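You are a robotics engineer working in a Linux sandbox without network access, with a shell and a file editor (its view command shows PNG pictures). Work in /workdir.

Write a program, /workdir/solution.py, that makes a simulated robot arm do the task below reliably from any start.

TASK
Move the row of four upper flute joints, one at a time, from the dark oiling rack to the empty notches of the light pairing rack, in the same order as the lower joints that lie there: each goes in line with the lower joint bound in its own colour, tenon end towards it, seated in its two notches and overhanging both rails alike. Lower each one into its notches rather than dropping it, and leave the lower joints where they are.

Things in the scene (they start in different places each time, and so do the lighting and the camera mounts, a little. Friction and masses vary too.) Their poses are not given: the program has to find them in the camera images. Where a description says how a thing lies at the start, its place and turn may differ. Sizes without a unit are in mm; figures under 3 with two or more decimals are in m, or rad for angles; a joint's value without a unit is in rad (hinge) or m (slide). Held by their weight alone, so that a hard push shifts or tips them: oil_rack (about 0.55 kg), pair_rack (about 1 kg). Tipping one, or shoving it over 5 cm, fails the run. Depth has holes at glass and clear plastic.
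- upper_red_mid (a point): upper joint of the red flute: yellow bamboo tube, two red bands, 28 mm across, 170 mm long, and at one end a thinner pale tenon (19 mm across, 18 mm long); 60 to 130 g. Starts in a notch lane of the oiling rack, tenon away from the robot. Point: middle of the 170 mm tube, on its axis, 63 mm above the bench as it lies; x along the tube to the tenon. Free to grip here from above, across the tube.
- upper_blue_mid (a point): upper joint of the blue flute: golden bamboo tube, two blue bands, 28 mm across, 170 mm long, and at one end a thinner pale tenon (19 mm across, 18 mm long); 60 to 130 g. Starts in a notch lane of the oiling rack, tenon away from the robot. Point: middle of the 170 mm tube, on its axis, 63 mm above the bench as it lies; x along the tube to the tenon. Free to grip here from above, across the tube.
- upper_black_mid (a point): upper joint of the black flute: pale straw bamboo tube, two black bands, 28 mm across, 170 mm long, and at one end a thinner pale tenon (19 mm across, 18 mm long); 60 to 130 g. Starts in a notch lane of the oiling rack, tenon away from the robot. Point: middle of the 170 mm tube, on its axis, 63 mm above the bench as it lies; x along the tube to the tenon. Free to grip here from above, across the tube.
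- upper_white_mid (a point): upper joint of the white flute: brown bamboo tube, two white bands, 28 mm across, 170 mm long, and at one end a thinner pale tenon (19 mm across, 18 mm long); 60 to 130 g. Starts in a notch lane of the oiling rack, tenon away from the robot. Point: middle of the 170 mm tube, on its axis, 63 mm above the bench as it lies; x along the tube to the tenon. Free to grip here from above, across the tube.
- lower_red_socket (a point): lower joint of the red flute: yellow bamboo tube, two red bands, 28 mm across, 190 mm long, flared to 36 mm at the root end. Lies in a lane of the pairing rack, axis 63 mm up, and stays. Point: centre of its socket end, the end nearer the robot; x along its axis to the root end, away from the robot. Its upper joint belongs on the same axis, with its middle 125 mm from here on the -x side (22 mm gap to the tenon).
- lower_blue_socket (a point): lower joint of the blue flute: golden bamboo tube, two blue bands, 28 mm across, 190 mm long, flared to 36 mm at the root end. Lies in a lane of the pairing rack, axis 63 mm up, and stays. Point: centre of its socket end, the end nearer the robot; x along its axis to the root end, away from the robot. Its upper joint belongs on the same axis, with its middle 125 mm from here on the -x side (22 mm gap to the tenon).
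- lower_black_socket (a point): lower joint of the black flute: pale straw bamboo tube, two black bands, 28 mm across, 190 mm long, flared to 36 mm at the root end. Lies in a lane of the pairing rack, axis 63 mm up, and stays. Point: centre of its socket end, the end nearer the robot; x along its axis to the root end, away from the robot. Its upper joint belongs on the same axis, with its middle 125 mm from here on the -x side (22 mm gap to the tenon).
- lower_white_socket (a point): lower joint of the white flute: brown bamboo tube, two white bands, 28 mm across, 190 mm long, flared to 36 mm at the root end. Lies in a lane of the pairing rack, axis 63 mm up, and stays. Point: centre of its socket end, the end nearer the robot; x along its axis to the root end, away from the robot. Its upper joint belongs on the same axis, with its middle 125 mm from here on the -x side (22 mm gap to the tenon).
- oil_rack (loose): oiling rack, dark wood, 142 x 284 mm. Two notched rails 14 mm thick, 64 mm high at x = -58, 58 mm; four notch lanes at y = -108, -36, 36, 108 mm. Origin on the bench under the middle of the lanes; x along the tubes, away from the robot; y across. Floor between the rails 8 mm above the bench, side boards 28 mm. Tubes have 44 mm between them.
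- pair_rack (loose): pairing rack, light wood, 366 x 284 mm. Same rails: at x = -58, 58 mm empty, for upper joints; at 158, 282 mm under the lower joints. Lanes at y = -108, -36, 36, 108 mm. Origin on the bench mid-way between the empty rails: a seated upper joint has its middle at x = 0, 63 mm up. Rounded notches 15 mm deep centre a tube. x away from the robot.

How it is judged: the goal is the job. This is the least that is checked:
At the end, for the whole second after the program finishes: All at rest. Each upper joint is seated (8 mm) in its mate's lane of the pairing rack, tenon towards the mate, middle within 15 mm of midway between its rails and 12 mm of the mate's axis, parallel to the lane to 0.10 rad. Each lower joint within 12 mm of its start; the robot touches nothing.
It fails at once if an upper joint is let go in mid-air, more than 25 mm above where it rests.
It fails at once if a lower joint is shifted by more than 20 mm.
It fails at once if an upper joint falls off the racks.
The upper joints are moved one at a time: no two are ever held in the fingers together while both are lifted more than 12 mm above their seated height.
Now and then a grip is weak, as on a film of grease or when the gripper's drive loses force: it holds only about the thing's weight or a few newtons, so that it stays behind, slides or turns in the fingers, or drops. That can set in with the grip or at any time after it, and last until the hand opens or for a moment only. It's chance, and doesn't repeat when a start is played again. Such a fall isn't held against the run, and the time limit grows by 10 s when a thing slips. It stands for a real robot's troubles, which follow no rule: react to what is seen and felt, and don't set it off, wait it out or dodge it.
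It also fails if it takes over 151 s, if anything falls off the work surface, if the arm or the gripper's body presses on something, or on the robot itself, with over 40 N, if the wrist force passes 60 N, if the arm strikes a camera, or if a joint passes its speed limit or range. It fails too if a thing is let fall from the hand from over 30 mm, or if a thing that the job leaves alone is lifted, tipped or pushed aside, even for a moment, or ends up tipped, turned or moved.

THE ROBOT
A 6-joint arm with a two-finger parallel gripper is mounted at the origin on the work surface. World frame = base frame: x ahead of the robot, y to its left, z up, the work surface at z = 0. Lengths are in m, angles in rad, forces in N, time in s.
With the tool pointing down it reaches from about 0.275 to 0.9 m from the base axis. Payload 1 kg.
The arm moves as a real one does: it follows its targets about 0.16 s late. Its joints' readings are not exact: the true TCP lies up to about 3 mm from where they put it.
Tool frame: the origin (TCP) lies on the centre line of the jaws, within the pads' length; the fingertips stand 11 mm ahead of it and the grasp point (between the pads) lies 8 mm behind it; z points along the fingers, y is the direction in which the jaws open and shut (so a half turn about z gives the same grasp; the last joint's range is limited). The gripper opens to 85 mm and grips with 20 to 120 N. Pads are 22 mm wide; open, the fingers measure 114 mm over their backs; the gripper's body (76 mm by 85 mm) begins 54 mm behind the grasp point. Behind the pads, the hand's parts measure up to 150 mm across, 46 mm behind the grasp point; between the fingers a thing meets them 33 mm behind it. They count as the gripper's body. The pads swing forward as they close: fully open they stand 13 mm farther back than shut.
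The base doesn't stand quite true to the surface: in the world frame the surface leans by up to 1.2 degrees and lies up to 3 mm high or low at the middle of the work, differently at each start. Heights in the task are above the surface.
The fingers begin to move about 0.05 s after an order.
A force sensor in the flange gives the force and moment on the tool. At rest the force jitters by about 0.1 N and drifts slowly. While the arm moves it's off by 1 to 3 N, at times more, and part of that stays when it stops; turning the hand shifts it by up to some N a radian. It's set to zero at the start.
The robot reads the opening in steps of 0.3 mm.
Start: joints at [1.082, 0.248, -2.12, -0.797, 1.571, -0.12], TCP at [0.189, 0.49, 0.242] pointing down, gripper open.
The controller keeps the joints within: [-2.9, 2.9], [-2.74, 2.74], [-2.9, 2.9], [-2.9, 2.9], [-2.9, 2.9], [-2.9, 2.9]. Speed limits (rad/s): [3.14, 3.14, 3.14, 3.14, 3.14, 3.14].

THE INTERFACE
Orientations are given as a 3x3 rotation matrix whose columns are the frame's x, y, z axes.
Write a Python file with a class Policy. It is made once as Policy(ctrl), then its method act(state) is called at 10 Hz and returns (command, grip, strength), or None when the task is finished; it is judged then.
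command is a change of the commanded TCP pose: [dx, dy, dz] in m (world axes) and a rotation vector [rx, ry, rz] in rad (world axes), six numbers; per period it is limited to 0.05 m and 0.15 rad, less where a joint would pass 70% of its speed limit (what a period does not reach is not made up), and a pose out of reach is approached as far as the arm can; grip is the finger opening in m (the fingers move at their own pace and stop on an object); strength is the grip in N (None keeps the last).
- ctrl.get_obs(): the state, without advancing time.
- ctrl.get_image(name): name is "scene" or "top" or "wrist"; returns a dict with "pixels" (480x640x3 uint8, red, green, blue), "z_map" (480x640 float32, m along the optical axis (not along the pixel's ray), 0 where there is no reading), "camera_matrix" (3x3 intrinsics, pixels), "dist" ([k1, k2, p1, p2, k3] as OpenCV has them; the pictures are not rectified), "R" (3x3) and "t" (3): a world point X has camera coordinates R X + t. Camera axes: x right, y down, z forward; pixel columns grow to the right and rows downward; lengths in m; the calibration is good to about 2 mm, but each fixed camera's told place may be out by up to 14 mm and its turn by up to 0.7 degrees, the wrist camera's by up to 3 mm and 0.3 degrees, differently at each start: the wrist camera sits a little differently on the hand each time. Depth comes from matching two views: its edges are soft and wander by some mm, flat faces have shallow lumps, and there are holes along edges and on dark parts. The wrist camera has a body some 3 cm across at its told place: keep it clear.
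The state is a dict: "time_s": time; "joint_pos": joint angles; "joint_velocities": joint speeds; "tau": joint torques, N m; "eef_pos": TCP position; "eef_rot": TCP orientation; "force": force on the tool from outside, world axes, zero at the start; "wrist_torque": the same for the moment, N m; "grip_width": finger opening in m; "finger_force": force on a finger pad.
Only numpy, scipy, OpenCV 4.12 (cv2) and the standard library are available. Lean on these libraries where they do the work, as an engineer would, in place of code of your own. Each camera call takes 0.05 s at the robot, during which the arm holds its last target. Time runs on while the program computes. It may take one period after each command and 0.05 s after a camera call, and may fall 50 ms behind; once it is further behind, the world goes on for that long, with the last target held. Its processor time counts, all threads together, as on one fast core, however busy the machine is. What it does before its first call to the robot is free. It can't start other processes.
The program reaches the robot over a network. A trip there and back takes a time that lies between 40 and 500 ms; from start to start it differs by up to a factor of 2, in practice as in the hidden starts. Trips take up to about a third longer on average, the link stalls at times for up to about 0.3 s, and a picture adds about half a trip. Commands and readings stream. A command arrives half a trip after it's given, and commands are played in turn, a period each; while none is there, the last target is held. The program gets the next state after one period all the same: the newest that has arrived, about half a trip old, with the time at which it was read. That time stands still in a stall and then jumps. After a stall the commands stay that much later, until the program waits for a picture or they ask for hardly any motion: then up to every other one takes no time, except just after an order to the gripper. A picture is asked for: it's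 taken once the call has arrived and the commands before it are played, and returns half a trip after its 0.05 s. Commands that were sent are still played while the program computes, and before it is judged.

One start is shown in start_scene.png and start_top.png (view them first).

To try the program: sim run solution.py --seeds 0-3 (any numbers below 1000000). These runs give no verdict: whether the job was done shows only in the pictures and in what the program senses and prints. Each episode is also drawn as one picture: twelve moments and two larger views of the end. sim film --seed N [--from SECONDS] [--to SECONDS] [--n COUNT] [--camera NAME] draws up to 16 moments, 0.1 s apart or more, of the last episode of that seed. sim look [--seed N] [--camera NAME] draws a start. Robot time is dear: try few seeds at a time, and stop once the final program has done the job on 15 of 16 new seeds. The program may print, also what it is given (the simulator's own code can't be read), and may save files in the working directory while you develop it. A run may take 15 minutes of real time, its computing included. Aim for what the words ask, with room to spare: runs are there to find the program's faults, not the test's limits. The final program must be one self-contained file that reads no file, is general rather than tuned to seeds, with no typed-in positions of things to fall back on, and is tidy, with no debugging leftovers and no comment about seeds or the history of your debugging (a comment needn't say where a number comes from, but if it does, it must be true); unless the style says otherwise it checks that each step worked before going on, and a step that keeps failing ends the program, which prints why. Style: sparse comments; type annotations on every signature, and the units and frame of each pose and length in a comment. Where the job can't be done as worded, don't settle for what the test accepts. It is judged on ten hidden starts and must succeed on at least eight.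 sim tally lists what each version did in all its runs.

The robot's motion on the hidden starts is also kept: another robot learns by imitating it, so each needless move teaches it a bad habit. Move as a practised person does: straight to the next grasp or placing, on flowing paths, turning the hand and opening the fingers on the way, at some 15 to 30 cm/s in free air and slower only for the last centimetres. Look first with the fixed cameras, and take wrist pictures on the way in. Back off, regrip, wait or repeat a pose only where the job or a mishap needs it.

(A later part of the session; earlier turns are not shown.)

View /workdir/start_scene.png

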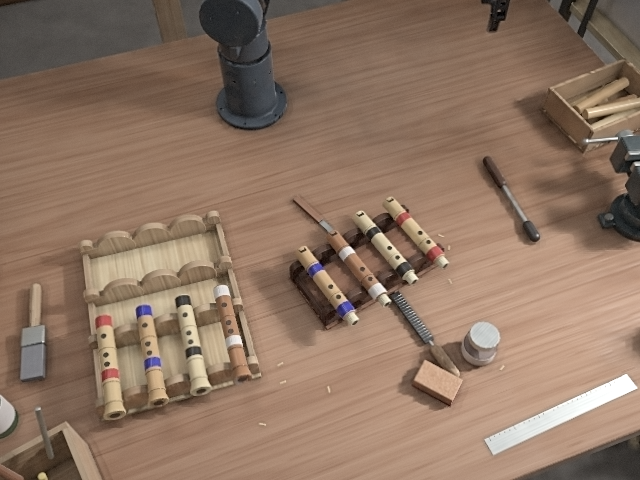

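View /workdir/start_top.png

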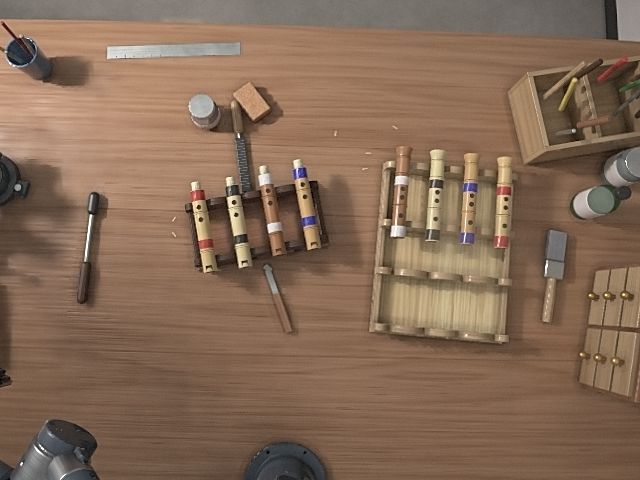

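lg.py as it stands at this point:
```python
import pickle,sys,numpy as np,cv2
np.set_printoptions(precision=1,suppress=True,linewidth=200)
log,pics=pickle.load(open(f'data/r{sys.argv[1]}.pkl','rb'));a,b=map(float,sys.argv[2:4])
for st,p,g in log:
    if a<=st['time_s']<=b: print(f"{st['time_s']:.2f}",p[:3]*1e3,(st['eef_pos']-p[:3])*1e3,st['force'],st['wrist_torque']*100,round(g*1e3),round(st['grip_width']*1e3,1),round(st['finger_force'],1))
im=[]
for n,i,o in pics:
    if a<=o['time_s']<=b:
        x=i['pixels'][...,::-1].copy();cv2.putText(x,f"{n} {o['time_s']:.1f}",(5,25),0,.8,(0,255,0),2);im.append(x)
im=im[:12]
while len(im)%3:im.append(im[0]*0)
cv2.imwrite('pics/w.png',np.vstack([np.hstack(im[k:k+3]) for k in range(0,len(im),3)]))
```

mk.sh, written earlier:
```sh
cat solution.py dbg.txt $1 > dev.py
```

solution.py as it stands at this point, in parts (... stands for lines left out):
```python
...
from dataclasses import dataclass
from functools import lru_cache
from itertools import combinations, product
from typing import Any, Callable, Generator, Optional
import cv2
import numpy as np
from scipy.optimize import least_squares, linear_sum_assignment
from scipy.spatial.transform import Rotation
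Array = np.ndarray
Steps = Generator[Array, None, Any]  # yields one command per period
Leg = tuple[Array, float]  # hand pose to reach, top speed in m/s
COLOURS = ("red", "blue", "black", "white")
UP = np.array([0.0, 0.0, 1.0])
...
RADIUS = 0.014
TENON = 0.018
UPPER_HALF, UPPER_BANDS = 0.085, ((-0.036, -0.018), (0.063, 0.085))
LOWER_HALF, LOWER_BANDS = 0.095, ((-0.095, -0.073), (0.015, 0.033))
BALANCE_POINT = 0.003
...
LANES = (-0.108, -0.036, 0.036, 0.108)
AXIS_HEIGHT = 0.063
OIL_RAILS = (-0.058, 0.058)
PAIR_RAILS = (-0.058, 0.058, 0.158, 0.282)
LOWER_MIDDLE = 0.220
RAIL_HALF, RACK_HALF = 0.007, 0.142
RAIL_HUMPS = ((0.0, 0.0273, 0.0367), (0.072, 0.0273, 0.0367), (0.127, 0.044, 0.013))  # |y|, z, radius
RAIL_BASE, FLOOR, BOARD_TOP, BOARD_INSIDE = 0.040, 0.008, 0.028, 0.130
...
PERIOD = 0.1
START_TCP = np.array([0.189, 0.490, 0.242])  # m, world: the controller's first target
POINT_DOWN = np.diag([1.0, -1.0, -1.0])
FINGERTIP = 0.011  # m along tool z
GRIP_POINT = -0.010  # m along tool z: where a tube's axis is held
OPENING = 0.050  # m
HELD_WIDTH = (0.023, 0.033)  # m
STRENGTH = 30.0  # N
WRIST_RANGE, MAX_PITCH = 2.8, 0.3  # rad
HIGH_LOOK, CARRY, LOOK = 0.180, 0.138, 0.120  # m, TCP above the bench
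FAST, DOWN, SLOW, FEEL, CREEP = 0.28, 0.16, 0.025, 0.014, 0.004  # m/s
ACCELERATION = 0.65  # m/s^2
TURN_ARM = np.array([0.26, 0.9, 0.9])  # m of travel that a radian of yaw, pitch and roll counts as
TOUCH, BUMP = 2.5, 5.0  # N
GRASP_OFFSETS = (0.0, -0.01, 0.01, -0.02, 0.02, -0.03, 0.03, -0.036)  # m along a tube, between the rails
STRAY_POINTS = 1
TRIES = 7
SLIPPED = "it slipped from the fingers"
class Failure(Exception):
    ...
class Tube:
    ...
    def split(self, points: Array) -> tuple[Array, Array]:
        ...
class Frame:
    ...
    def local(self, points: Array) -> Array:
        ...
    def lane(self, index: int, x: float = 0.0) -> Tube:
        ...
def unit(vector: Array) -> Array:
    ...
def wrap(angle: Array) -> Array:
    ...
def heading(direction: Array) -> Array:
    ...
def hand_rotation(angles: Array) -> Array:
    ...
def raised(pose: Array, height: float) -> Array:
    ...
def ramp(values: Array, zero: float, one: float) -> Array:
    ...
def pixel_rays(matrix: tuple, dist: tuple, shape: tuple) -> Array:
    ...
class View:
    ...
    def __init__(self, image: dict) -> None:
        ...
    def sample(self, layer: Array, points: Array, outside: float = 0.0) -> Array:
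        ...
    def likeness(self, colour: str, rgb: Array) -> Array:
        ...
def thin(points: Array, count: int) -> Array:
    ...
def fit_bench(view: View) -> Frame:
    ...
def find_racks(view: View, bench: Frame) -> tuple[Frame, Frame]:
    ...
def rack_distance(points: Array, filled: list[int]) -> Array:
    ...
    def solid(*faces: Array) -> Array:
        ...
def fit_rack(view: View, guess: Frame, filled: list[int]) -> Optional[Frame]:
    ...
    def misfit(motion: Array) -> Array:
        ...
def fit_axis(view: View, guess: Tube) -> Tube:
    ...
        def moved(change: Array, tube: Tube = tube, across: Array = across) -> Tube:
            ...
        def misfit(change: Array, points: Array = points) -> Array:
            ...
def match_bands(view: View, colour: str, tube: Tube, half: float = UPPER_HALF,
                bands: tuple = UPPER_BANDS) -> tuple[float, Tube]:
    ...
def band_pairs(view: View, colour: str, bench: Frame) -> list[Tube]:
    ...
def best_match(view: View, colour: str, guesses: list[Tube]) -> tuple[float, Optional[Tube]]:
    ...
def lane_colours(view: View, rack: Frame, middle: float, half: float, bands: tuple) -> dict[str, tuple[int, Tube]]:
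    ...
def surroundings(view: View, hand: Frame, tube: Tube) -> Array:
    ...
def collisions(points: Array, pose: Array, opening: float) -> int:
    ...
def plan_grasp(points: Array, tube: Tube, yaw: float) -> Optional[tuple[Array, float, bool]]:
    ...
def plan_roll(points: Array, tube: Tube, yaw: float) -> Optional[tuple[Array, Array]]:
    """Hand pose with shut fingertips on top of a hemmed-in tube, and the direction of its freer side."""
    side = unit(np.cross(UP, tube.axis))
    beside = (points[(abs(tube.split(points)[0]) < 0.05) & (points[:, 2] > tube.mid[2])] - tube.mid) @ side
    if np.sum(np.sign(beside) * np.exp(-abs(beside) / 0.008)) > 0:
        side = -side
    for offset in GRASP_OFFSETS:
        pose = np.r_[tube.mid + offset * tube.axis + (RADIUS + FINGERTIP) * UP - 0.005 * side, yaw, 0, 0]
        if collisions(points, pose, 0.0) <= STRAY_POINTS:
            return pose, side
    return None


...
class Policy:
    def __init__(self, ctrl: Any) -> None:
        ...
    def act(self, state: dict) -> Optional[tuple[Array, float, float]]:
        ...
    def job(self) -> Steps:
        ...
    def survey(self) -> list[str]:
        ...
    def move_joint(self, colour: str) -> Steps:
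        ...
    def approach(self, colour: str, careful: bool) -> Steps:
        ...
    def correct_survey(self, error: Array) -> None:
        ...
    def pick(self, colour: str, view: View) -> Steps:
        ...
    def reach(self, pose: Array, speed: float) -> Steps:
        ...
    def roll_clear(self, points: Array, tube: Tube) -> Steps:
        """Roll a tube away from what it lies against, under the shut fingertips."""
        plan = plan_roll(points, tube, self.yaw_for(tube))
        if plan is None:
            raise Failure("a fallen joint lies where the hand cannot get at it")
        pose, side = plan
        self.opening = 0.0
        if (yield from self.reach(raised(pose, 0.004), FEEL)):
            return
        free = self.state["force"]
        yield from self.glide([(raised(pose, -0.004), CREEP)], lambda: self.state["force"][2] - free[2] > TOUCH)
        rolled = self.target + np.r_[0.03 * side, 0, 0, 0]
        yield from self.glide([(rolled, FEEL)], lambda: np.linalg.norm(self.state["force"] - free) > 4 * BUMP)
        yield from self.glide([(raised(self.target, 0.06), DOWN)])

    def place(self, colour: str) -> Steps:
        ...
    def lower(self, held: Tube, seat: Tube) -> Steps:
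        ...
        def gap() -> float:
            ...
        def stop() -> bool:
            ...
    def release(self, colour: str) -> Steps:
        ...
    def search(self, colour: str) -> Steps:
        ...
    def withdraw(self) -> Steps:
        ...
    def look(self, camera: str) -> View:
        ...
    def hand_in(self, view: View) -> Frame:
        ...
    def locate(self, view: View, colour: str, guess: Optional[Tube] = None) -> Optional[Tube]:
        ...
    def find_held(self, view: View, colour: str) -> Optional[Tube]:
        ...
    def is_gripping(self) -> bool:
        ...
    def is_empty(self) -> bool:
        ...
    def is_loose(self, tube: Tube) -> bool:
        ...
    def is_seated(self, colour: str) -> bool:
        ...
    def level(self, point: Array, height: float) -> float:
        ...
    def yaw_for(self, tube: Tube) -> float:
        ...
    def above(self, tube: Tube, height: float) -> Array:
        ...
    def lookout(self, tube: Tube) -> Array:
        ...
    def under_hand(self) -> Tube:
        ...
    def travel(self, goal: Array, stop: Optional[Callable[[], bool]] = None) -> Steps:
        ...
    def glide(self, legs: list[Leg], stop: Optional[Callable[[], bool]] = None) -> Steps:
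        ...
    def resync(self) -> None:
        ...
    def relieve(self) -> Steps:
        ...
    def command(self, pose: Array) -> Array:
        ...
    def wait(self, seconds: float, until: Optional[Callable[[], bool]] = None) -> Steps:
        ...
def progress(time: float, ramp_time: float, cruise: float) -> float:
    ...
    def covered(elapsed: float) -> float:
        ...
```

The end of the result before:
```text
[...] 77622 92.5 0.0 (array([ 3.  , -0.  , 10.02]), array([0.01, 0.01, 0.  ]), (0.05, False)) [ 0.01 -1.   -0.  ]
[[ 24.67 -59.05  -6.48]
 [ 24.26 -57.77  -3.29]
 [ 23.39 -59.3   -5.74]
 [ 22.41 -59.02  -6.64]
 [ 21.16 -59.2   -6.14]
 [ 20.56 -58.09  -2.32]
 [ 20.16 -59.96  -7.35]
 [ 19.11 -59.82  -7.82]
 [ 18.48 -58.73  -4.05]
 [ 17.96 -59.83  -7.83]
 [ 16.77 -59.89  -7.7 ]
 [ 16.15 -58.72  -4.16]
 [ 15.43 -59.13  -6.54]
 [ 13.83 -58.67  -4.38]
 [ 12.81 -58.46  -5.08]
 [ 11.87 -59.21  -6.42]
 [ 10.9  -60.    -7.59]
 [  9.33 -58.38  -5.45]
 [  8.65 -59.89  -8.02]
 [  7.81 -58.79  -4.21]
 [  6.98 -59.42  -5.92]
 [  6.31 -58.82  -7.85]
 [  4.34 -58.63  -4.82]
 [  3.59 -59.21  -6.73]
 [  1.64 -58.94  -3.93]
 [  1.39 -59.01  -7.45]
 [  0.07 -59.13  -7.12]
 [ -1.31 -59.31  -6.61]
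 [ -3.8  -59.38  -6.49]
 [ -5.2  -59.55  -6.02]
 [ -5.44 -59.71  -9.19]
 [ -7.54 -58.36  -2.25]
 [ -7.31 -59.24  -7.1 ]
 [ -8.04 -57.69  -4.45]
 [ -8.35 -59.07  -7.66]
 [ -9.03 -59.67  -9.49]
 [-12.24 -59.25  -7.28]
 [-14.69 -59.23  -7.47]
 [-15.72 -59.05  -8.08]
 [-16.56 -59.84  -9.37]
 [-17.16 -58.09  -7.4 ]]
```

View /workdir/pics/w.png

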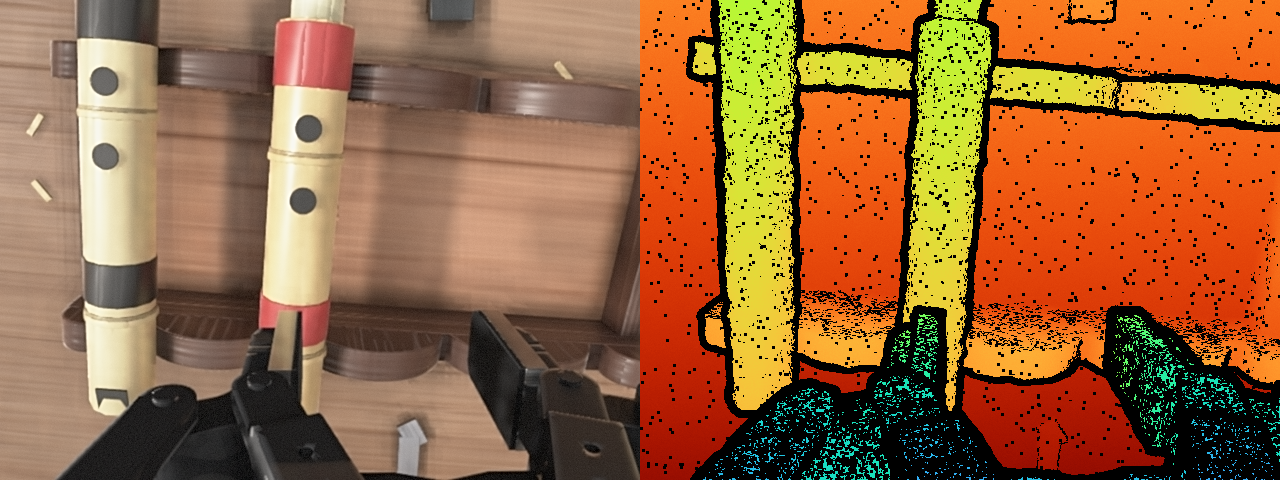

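```bash
cd /workdir; python3 - <<'E'
s=open('solution.py').read()
def rep(a,b):
    global s
    assert s.count(a)==1,a
    s=s.replace(a,b)
rep('''    for offset in GRASP_OFFSETS:
        pose = np.r_[tube.mid + offset * tube.axis + (RADIUS + FINGERTIP) * UP - 0.005 * side, yaw, 0, 0]
        if collisions(points, pose, 0.0) <= STRAY_POINTS:
            return pose, side
''','''    higher = points[points[:, 2] > tube.mid[2] + RADIUS + 0.002]
    for length, offset in product((0.03, 0.02, 0.012), GRASP_OFFSETS + (0.045, -0.045)):
        pose = np.r_[tube.mid + offset * tube.axis + (RADIUS + FINGERTIP) * UP - 0.005 * side, yaw, 0, 0]
        stroke = np.r_[length * side, 0, 0, 0]
        if max(collisions(higher, pose + share * stroke, 0.002) for share in (0, 0.5, 1)) <= STRAY_POINTS:
            return pose, stroke
''')
rep("and the direction of its freer side.","and the stroke (m, world) to its freer side.")
rep("pose, side = plan\n","pose, stroke = plan\n")
rep('''        rolled = self.target + np.r_[0.03 * side, 0, 0, 0]
        yield from self.glide([(rolled, FEEL)], lambda: np.linalg.norm(self.state["force"] - free) > 4 * BUMP)
''','''        yield from self.glide([(self.target + stroke, SLOW)],
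                              lambda: np.linalg.norm(self.state["force"] - free) > 4 * BUMP)
''')
open('solution.py','w').write(s)
E
rm data/i*; sh mk.sh inj.txt; sim run dev.py --seeds 9-11
```

```text
seed 9: ran (87.55 s, 1.07 s of it while the program computed)
  peaks (forces smoothed over 0.04 s; joint_speed as a share of its limit): {'wrist_N': 11.39, 'joint_speed': 0.32}
  printed:
    [6.0] INJECT
    red joint: it slipped from the fingers
    [7.4] locate red q 0.94 (array([ 0.465, -0.046,  0.038]), array([ 94., -12.]))
    [9.4] locate red q 0.93 (array([ 0.465, -0.043,  0.038]), array([ 94., -12.]))
    [9.8] locate red q 0.92 (array([ 0.465, -0.043,  0.038]), array([ 94., -12.]))
      grasp [ 3.  0. 10.] [94. -6.  0.] 0.04
    [20.3] held [-4.1  1.7 -8.6] [ 0.3 -6.5] cmd gap -2.9 meas -1.0 dF [-1.3  2.7  5.7] red err [ 1.   0.1 -0.7] q 0.99 
    [26.1] INJECT
    black joint: it slipped from the fingers
    [27.5] locate black q 0.69 (array([ 0.487, -0.119,  0.067]), array([13.,  4.]))
    [28.4] locate black q 0.80 (array([ 0.487, -0.119,  0.067]), array([13.,  4.]))
    black joint: it slipped from the fingers
    [31.2] locate black q 0.82 (array([ 0.484, -0.114,  0.064]), array([ 6., -0.]))
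    [31.9] locate black q 0.80 (array([ 0.485, -0.114,  0.064]), array([ 6., -0.]))
    [36.2] held [-5.   1.4 -8.3] [-0.1 -0.4] cmd gap -2.4 meas -0.0 dF [-0.5  2.4  3.4] black err [ 1.   0.3 -0.5] q 0.92 
    [42.3] INJECT
    white joint: it slipped from the fingers
    [43.7] locate white q 0.85 (array([0.488, 0.006, 0.014]), array([6., 1.]))
    [44.3] locate white q 0.91 (array([0.488, 0.006, 0.014]), array([6., 1.]))
      no grasp
    white joint: there was no room for the fingers beside it
    [54.8] locate white q 0.94 (array([0.485, 0.02 , 0.014]), array([6., 1.]))
    [55.3] locate white q 0.93 (array([0.486, 0.02 , 0.014]), array([6., 1.]))
      grasp [33. -0. -5.] [  6.   0. -14.] 0.033
    [65.5] held [-33.7   1.2   5.9] [-0.3 -0.1] cmd gap -2.6 meas -0.7 dF [-0.3  1.5  3.9] white err [ 1.  -0.2 -0.9] q 0.99 
    [71.6] INJECT
    blue joint: it slipped from the fingers
    [73.1] locate blue q 0.91 (array([0.441, 0.043, 0.015]), array([31.,  1.]))
    [74.1] locate blue q 0.92 (array([0.441, 0.045, 0.015]), array([31.,  1.]))
      grasp [-27.  -0.  -5.] [31.  0. 14.] 0.033
    [84.3] held [26.   1.4  6.4] [-0.2  0.8] cmd gap -2.6 meas -0.3 dF [-2.3  2.   7.8] blue err [ 2.  -0.3 -0.1] q 1.00 
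    done: all four upper joints were seen seated
    id 88325
seed 10: ran (142.09 s, 2.17 s of it while the program computed)
  peaks (forces smoothed over 0.04 s; joint_speed as a share of its limit): {'wrist_N': 10.82, 'joint_speed': 0.37}
  printed:
    [6.2] INJECT
    blue joint: it slipped from the fingers
    [7.6] locate blue q 0.90 (array([ 0.463, -0.115,  0.014]), array([-5.,  1.]))
    [8.3] locate blue q 0.88 (array([ 0.463, -0.115,  0.014]), array([-5.,  1.]))
      no grasp
    blue joint: there was no room for the fingers beside it
    [18.5] locate blue q 0.90 (array([ 0.465, -0.101,  0.014]), array([-5.,  1.]))
    [19.2] locate blue q 0.91 (array([ 0.465, -0.101,  0.014]), array([-5.,  1.]))
      grasp [-33.  -0.  -5.] [-5.  0.  0.] 0.033
    blue joint: it slipped from the fingers
    [26.7] locate blue q 0.89 (array([ 0.464, -0.1  ,  0.014]), array([-5.,  1.]))
    [27.4] locate blue q 0.91 (array([ 0.464, -0.099,  0.014]), array([-5.,  1.]))
      no grasp
    blue joint: there was no room for the fingers beside it
    [37.3] locate blue q 0.91 (array([ 0.462, -0.114,  0.014]), array([-6.,  1.]))
    [37.9] locate blue q 0.90 (array([ 0.462, -0.114,  0.014]), array([-6.,  1.]))
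      no grasp
    blue joint: there was no room for the fingers beside it
    [47.9] locate blue q 0.91 (array([ 0.462, -0.1  ,  0.014]), array([-5.,  1.]))
    [48.6] locate blue q 0.91 (array([ 0.463, -0.1  ,  0.014]), array([-6.,  1.]))
      no grasp
    blue joint: there was no room for the fingers beside it
    [57.6] locate blue q 0.91 (array([ 0.463, -0.1  ,  0.014]), array([-6.,  1.]))
    [58.3] locate blue q 0.91 (array([ 0.463, -0.1  ,  0.014]), array([-6.,  1.]))
      grasp [-33.  -0.  -5.] [-6.  1.  0.] 0.033
    [67.5] held [32.  -1.4  6.1] [-0.6  0.9] cmd gap -1.8 meas 0.8 dF [-1.1  1.8  4. ] blue err [ 2.   0.1 -0.1] q 0.96 
    [72.3] INJECT
    white joint: it slipped from the fingers
    [73.7] locate white q 0.88 (array([ 0.468, -0.116,  0.014]), array([-4.,  1.]))
    [74.3] locate white q 0.90 (array([ 0.468, -0.116,  0.014]), array([-4.,  1.]))
      no grasp
    white joint: there was no room for the fingers beside it
    [84.1] locate white q 0.96 (array([ 0.467, -0.101,  0.014]), array([-3.,  1.]))
    [84.7] locate white q 0.95 (array([ 0.467, -0.101,  0.014]), array([-4.,  1.]))
      grasp [-33.   0.  -5.] [ -4.   0. -14.] 0.033
    [94.8] held [33.  -1.8  8.9] [-0.1  0.9] cmd gap -1.8 meas 0.9 dF [-0.4  3.9  6.2] white err [ 1.   0.2 -0.3] q 0.89 
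    [100.5] INJECT
    red joint: it slipped from the fingers
    [102.1] locate red q 0.93 (array([ 0.436, -0.1  ,  0.015]), array([-4.,  1.]))
    [102.9] locate red q 0.92 (array([ 0.437, -0.1  ,  0.014]), array([-5.,  1.]))
      grasp [-17.   0.  -2.] [-5.  0.  0.] 0.033
    red joint: the hand met something on the way down
    [110.0] locate red q 0.92 (array([ 0.436, -0.1  ,  0.014]), array([-4.,  1.]))
      grasp [-17.   0.  -2.] [-4.  0.  0.] 0.033
    [119.0] held [18.  -1.7  2.4] [-0.   0.8] cmd gap -2.3 meas -0.1 dF [0.9 2.7 4.2] red err [ 1.  -0.2 -0.2] q 1.00 
    [124.7] INJECT
    black joint: it slipped from the fingers
    [126.0] locate black q 0.77 (array([ 0.413, -0.074,  0.043]), array([ 30., -23.]))
    [127.3] locate black q 0.77 (array([ 0.412, -0.075,  0.043]), array([ 30., -23.]))
    [138.4] held [-3.1 -1.5 -8.5] [  0.2 -11.8] cmd gap -2.4 meas -0.4 dF [-1.5  0.4  5.5] black err [-0.  -0.5 -0.2] q 0.78 
    done: all four upper joints were seen seated
    id 77622
seed 11: ran (70.12 s, 1.07 s of it while the program computed)
  peaks (forces smoothed over 0.04 s; joint_speed as a share of its limit): {'wrist_N': 8.1, 'joint_speed': 0.32}
  printed:
    [6.9] INJECT
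    blue joint: it slipped from the fingers
    [8.2] locate blue q 0.90 (array([0.443, 0.113, 0.057]), array([-5., -0.]))
    [9.1] locate blue q 0.89 (array([0.443, 0.114, 0.057]), array([-5., -0.]))
    [13.3] held [ -3.    1.3 -10. ] [ 0.2 -0.2] cmd gap -2.0 meas 0.3 dF [-1.9 -0.5  3.5] blue err [ 1.  -0.1  0.2] q 0.88 
    [18.6] INJECT
    black joint: it slipped from the fingers
    [20.0] locate black q 0.84 (array([ 0.459, -0.072,  0.01 ]), array([11., -0.]))
    [21.2] locate black q 0.89 (array([ 0.46 , -0.071,  0.009]), array([11., -0.]))
      no grasp
    black joint: there was no room for the fingers beside it
    [30.8] locate black q 0.88 (array([ 0.457, -0.057,  0.009]), array([11., -0.]))
    [31.4] locate black q 0.89 (array([ 0.457, -0.057,  0.009]), array([11., -0.]))
      grasp [-17.  -0.  -5.] [11. -0.  0.] 0.033
    [40.6] held [18.   1.3  4.6] [0.5 0.3] cmd gap -1.9 meas 0.5 dF [-0.2 -1.3  3.8] black err [-0.  -0.   0.3] q 0.81 
    [45.8] INJECT
    red joint: it slipped from the fingers
    [47.3] locate red q 0.96 (array([ 0.467, -0.119,  0.059]), array([11., -0.]))
    [48.3] locate red q 0.93 (array([ 0.468, -0.118,  0.059]), array([11., -0.]))
    [52.4] held [-4.   1.5 -9.4] [ 0.3 -0.2] cmd gap -1.6 meas 0.1 dF [0.6 1.1 3.2] red err [-0.   0.   0.1] q 0.90 
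    white joint: it slipped from the fingers
    [57.7] locate white q 0.95 (array([ 0.528, -0.328,  0.06 ]), array([11., -0.]))
    [60.4] INJECT
    white joint: it slipped from the fingers
    [61.8] locate white q 0.98 (array([ 0.48 , -0.118,  0.059]), array([11., -0.]))
    [62.5] locate white q 0.98 (array([ 0.481, -0.118,  0.059]), array([11., -0.]))
    [67.1] held [-4.   1.3 -9.7] [ 0.2 -0.1] cmd gap -1.6 meas 0.3 dF [-0.6  1.6  3.4] white err [1.  0.3 0.3] q 0.97 
    done: all four upper joints were seen seated
    id 8284
seed 9 drawn, picture: /workdir/pics/film_23_9.png
seed 10 drawn, picture: /workdir/pics/film_23_10.png
seed 11 drawn, picture: /workdir/pics/film_23_11.png
3 run
```

View /workdir/pics/film_23_10.png

```bash
cd /workdir; cat > lg.py <<'E'
import pickle,sys,numpy as np
np.set_printoptions(precision=1,suppress=True,linewidth=200)
log,pics=pickle.load(open(f'data/r{sys.argv[1]}.pkl','rb'));a,b=map(float,sys.argv[2:4])
for st,p,g in log:
    if a<=st['time_s']<=b: print(f"{st['time_s']:.2f}",p[:3]*1e3,(st['eef_pos']-p[:3])*1e3,st['force'],round(g*1e3),round(st['grip_width']*1e3,1),round(st['finger_force'],1))
E
python3 lg.py 77622 24.3 26; echo; python3 lg.py 77622 106.5 109
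```

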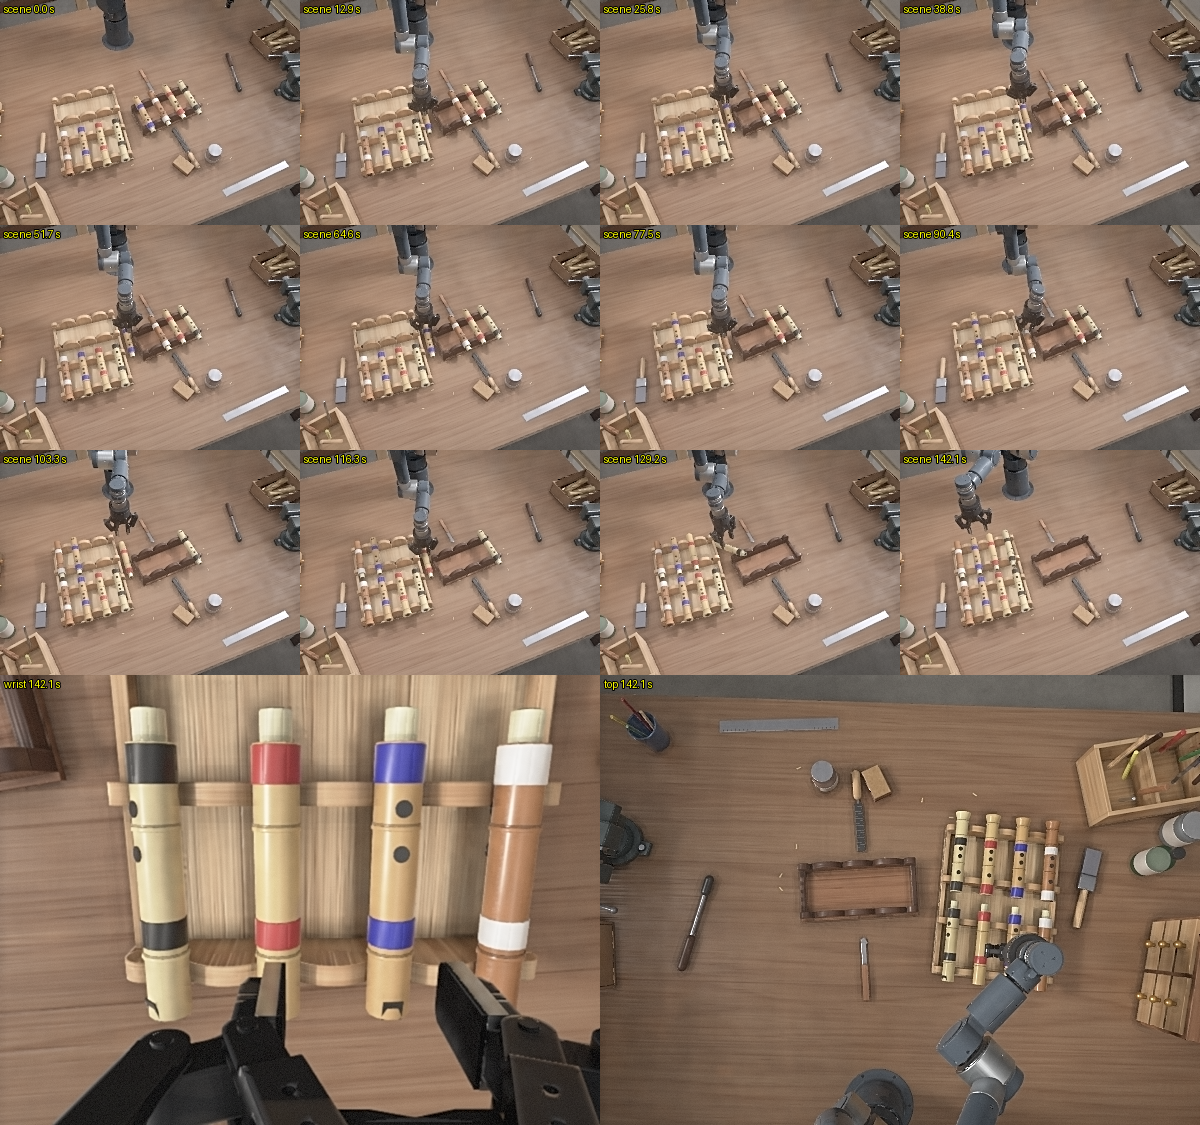

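```text
24.33 [432.4 -97.9  25.2] [ 0.3 -0.3  5.1] [2.4 1.5 0.3] 33 33.1 0.0
24.43 [432.4 -97.9  23.8] [ 0.3 -0.3  5.1] [2.1 2.4 0.5] 33 33.1 0.0
24.53 [432.4 -97.9  22.4] [ 0.3 -0.3  5.1] [2.5 1.8 0.4] 33 33.1 0.0
24.63 [432.4 -97.9  21. ] [ 0.4 -0.3  5.1] [2.1 2.3 0.5] 33 33.1 0.0
24.73 [432.4 -97.9  19.7] [ 0.3 -0.3  5. ] [2.4 2.3 0.3] 33 33.1 0.0
24.83 [432.4 -97.9  19.7] [ 0.3 -0.3  3.6] [2.2 1.9 0.5] 33 33.1 0.0
24.93 [432.4 -97.9  19.7] [ 0.3 -0.3  2.3] [2.4 2.  0.3] 33 33.1 0.0
25.03 [432.4 -97.9  19.7] [ 0.8 -0.5  1.6] [1.8 2.7 5.1] 0 33.1 0.0
25.13 [432.4 -97.9  19.7] [ 1.2 -0.6  1.5] [0.5 4.2 6.9] 0 33.1 0.0
25.23 [432.4 -97.9  20.9] [ 1.8 -1.6  0.7] [1.6 0.2 6.7] 0 26.6 32.4
25.33 [432.4 -97.9  28.6] [ 1.8 -1.6 -7. ] [0.8 1.3 8.1] 0 26.6 30.6
25.43 [432.4 -97.9  46.1] [  1.7  -1.5 -24.5] [0.6 2.2 7.7] 0 26.6 29.9
25.53 [432.4 -97.9  71.4] [  1.7  -1.3 -49.8] [2.5 1.6 2.6] 0 27.7 5.9
25.63 [432.2 -98.3  98.9] [  0.6  -0.2 -73.8] [ 2.1  2.3 -2.1] 0 27.7 5.1
25.73 [ 430.7 -103.4  121.5] [  2.9   4.5 -82.4] [ 1.9  1.4 -1.2] 0 18.0 0.0
25.83 [ 430.5 -103.2  123.1] [  3.4   4.3 -62.6] [ 3.1  2.9 -0.6] 50 1.9 0.0
25.93 [ 429.1 -102.3  132.6] [  5.4   2.8 -46.1] [3.  1.6 0.3] 50 0.0 0.0

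106.58 [ 420.6 -100.8   43.1] [ 0.3 -0.3  5.1] [2.2 1.8 0.4] 33 33.1 0.0
106.67 [ 420.5 -100.8   41.7] [ 0.3 -0.3  5.1] [2.8 1.8 0.1] 33 33.1 0.0
106.78 [ 420.5 -100.8   40.3] [ 0.3 -0.3  5.1] [1.9 1.7 0. ] 33 33.1 0.0
106.88 [ 420.5 -100.8   38.9] [ 0.3 -0.3  5.1] [1.9 1.9 0.1] 33 33.1 0.0
106.97 [ 420.5 -100.8   37.5] [ 0.3 -0.3  5.1] [2.1 2.  0.1] 33 33.1 0.0
107.08 [ 420.5 -100.8   36.1] [ 0.3 -0.3  5.1] [2.2 1.7 0.6] 33 33.1 0.0
107.17 [ 420.5 -100.8   34.7] [ 0.4 -0.3  5.1] [1.8 1.9 0. ] 33 33.1 0.0
107.28 [ 420.5 -100.7   33.3] [ 0.3 -0.3  5.1] [2.1 1.9 0. ] 33 33.1 0.0
107.38 [ 420.5 -100.7   31.9] [ 0.3 -0.4  5.1] [2.  2.  0.1] 33 33.1 0.0
107.47 [ 420.4 -100.7   30.5] [ 0.3 -0.4  5.1] [2.  2.  0.1] 33 33.1 0.0
107.58 [ 420.4 -100.7   29.1] [ 0.3 -0.4  5.1] [2.3 2.  0.7] 33 33.1 0.0
107.67 [ 420.4 -100.7   27.7] [ 0.3 -0.4  5.1] [2.4 1.6 0.2] 33 33.1 0.0
107.78 [ 420.4 -100.7   26.3] [ 0.3 -0.4  5.1] [2.2 1.9 0.1] 33 33.1 0.0
107.88 [ 420.4 -100.7   24.9] [ 0.3 -0.3  5.1] [2.3 1.9 0.4] 33 33.1 0.0
107.97 [ 420.4 -100.7   23.5] [ 0.6 -0.3  5.4] [1.6 3.2 3.2] 33 33.1 1.0
108.08 [ 420.4 -100.7   22.1] [1.  0.1 5.7] [2.2 4.7 2.2] 33 33.1 1.0
108.17 [ 420.4 -100.7   20.7] [0.8 0.2 5.3] [2.4 4.4 3.5] 33 33.1 1.3
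108.28 [ 421.1 -100.5   24.6] [0. 0. 0.] [2.9 5.6 4.2] 33 33.1 1.6
108.38 [ 421.1 -100.5   26.6] [ 0.   0.  -3.4] [2.3 5.6 4.4] 33 33.1 1.9
108.47 [ 421.  -100.6   37.2] [ -0.    0.1 -15.1] [2.7 6.  4.2] 33 33.1 2.1
108.58 [ 421.  -100.7   53. ] [ -0.3   0.  -30.7] [ 3.6  4.4 -2.3] 33 33.1 1.3
108.67 [ 420.9 -100.7   68.1] [ -0.7  -0.2 -43.6] [ 2.5  4.3 -3. ] 33 33.1 1.1
108.78 [ 420.8 -100.8   75.8] [  0.9  -2.  -42.4] [ 3.   1.3 -0.6] 33 33.1 0.0
108.88 [ 420.8 -100.8   76.6] [  1.7  -2.1 -29.5] [ 2.4  1.8 -0.7] 33 33.1 0.0
108.97 [ 420.7 -100.8   77.9] [  2.5  -2.3 -15.8] [2.8 2.2 0.6] 50 33.1 0.0
```

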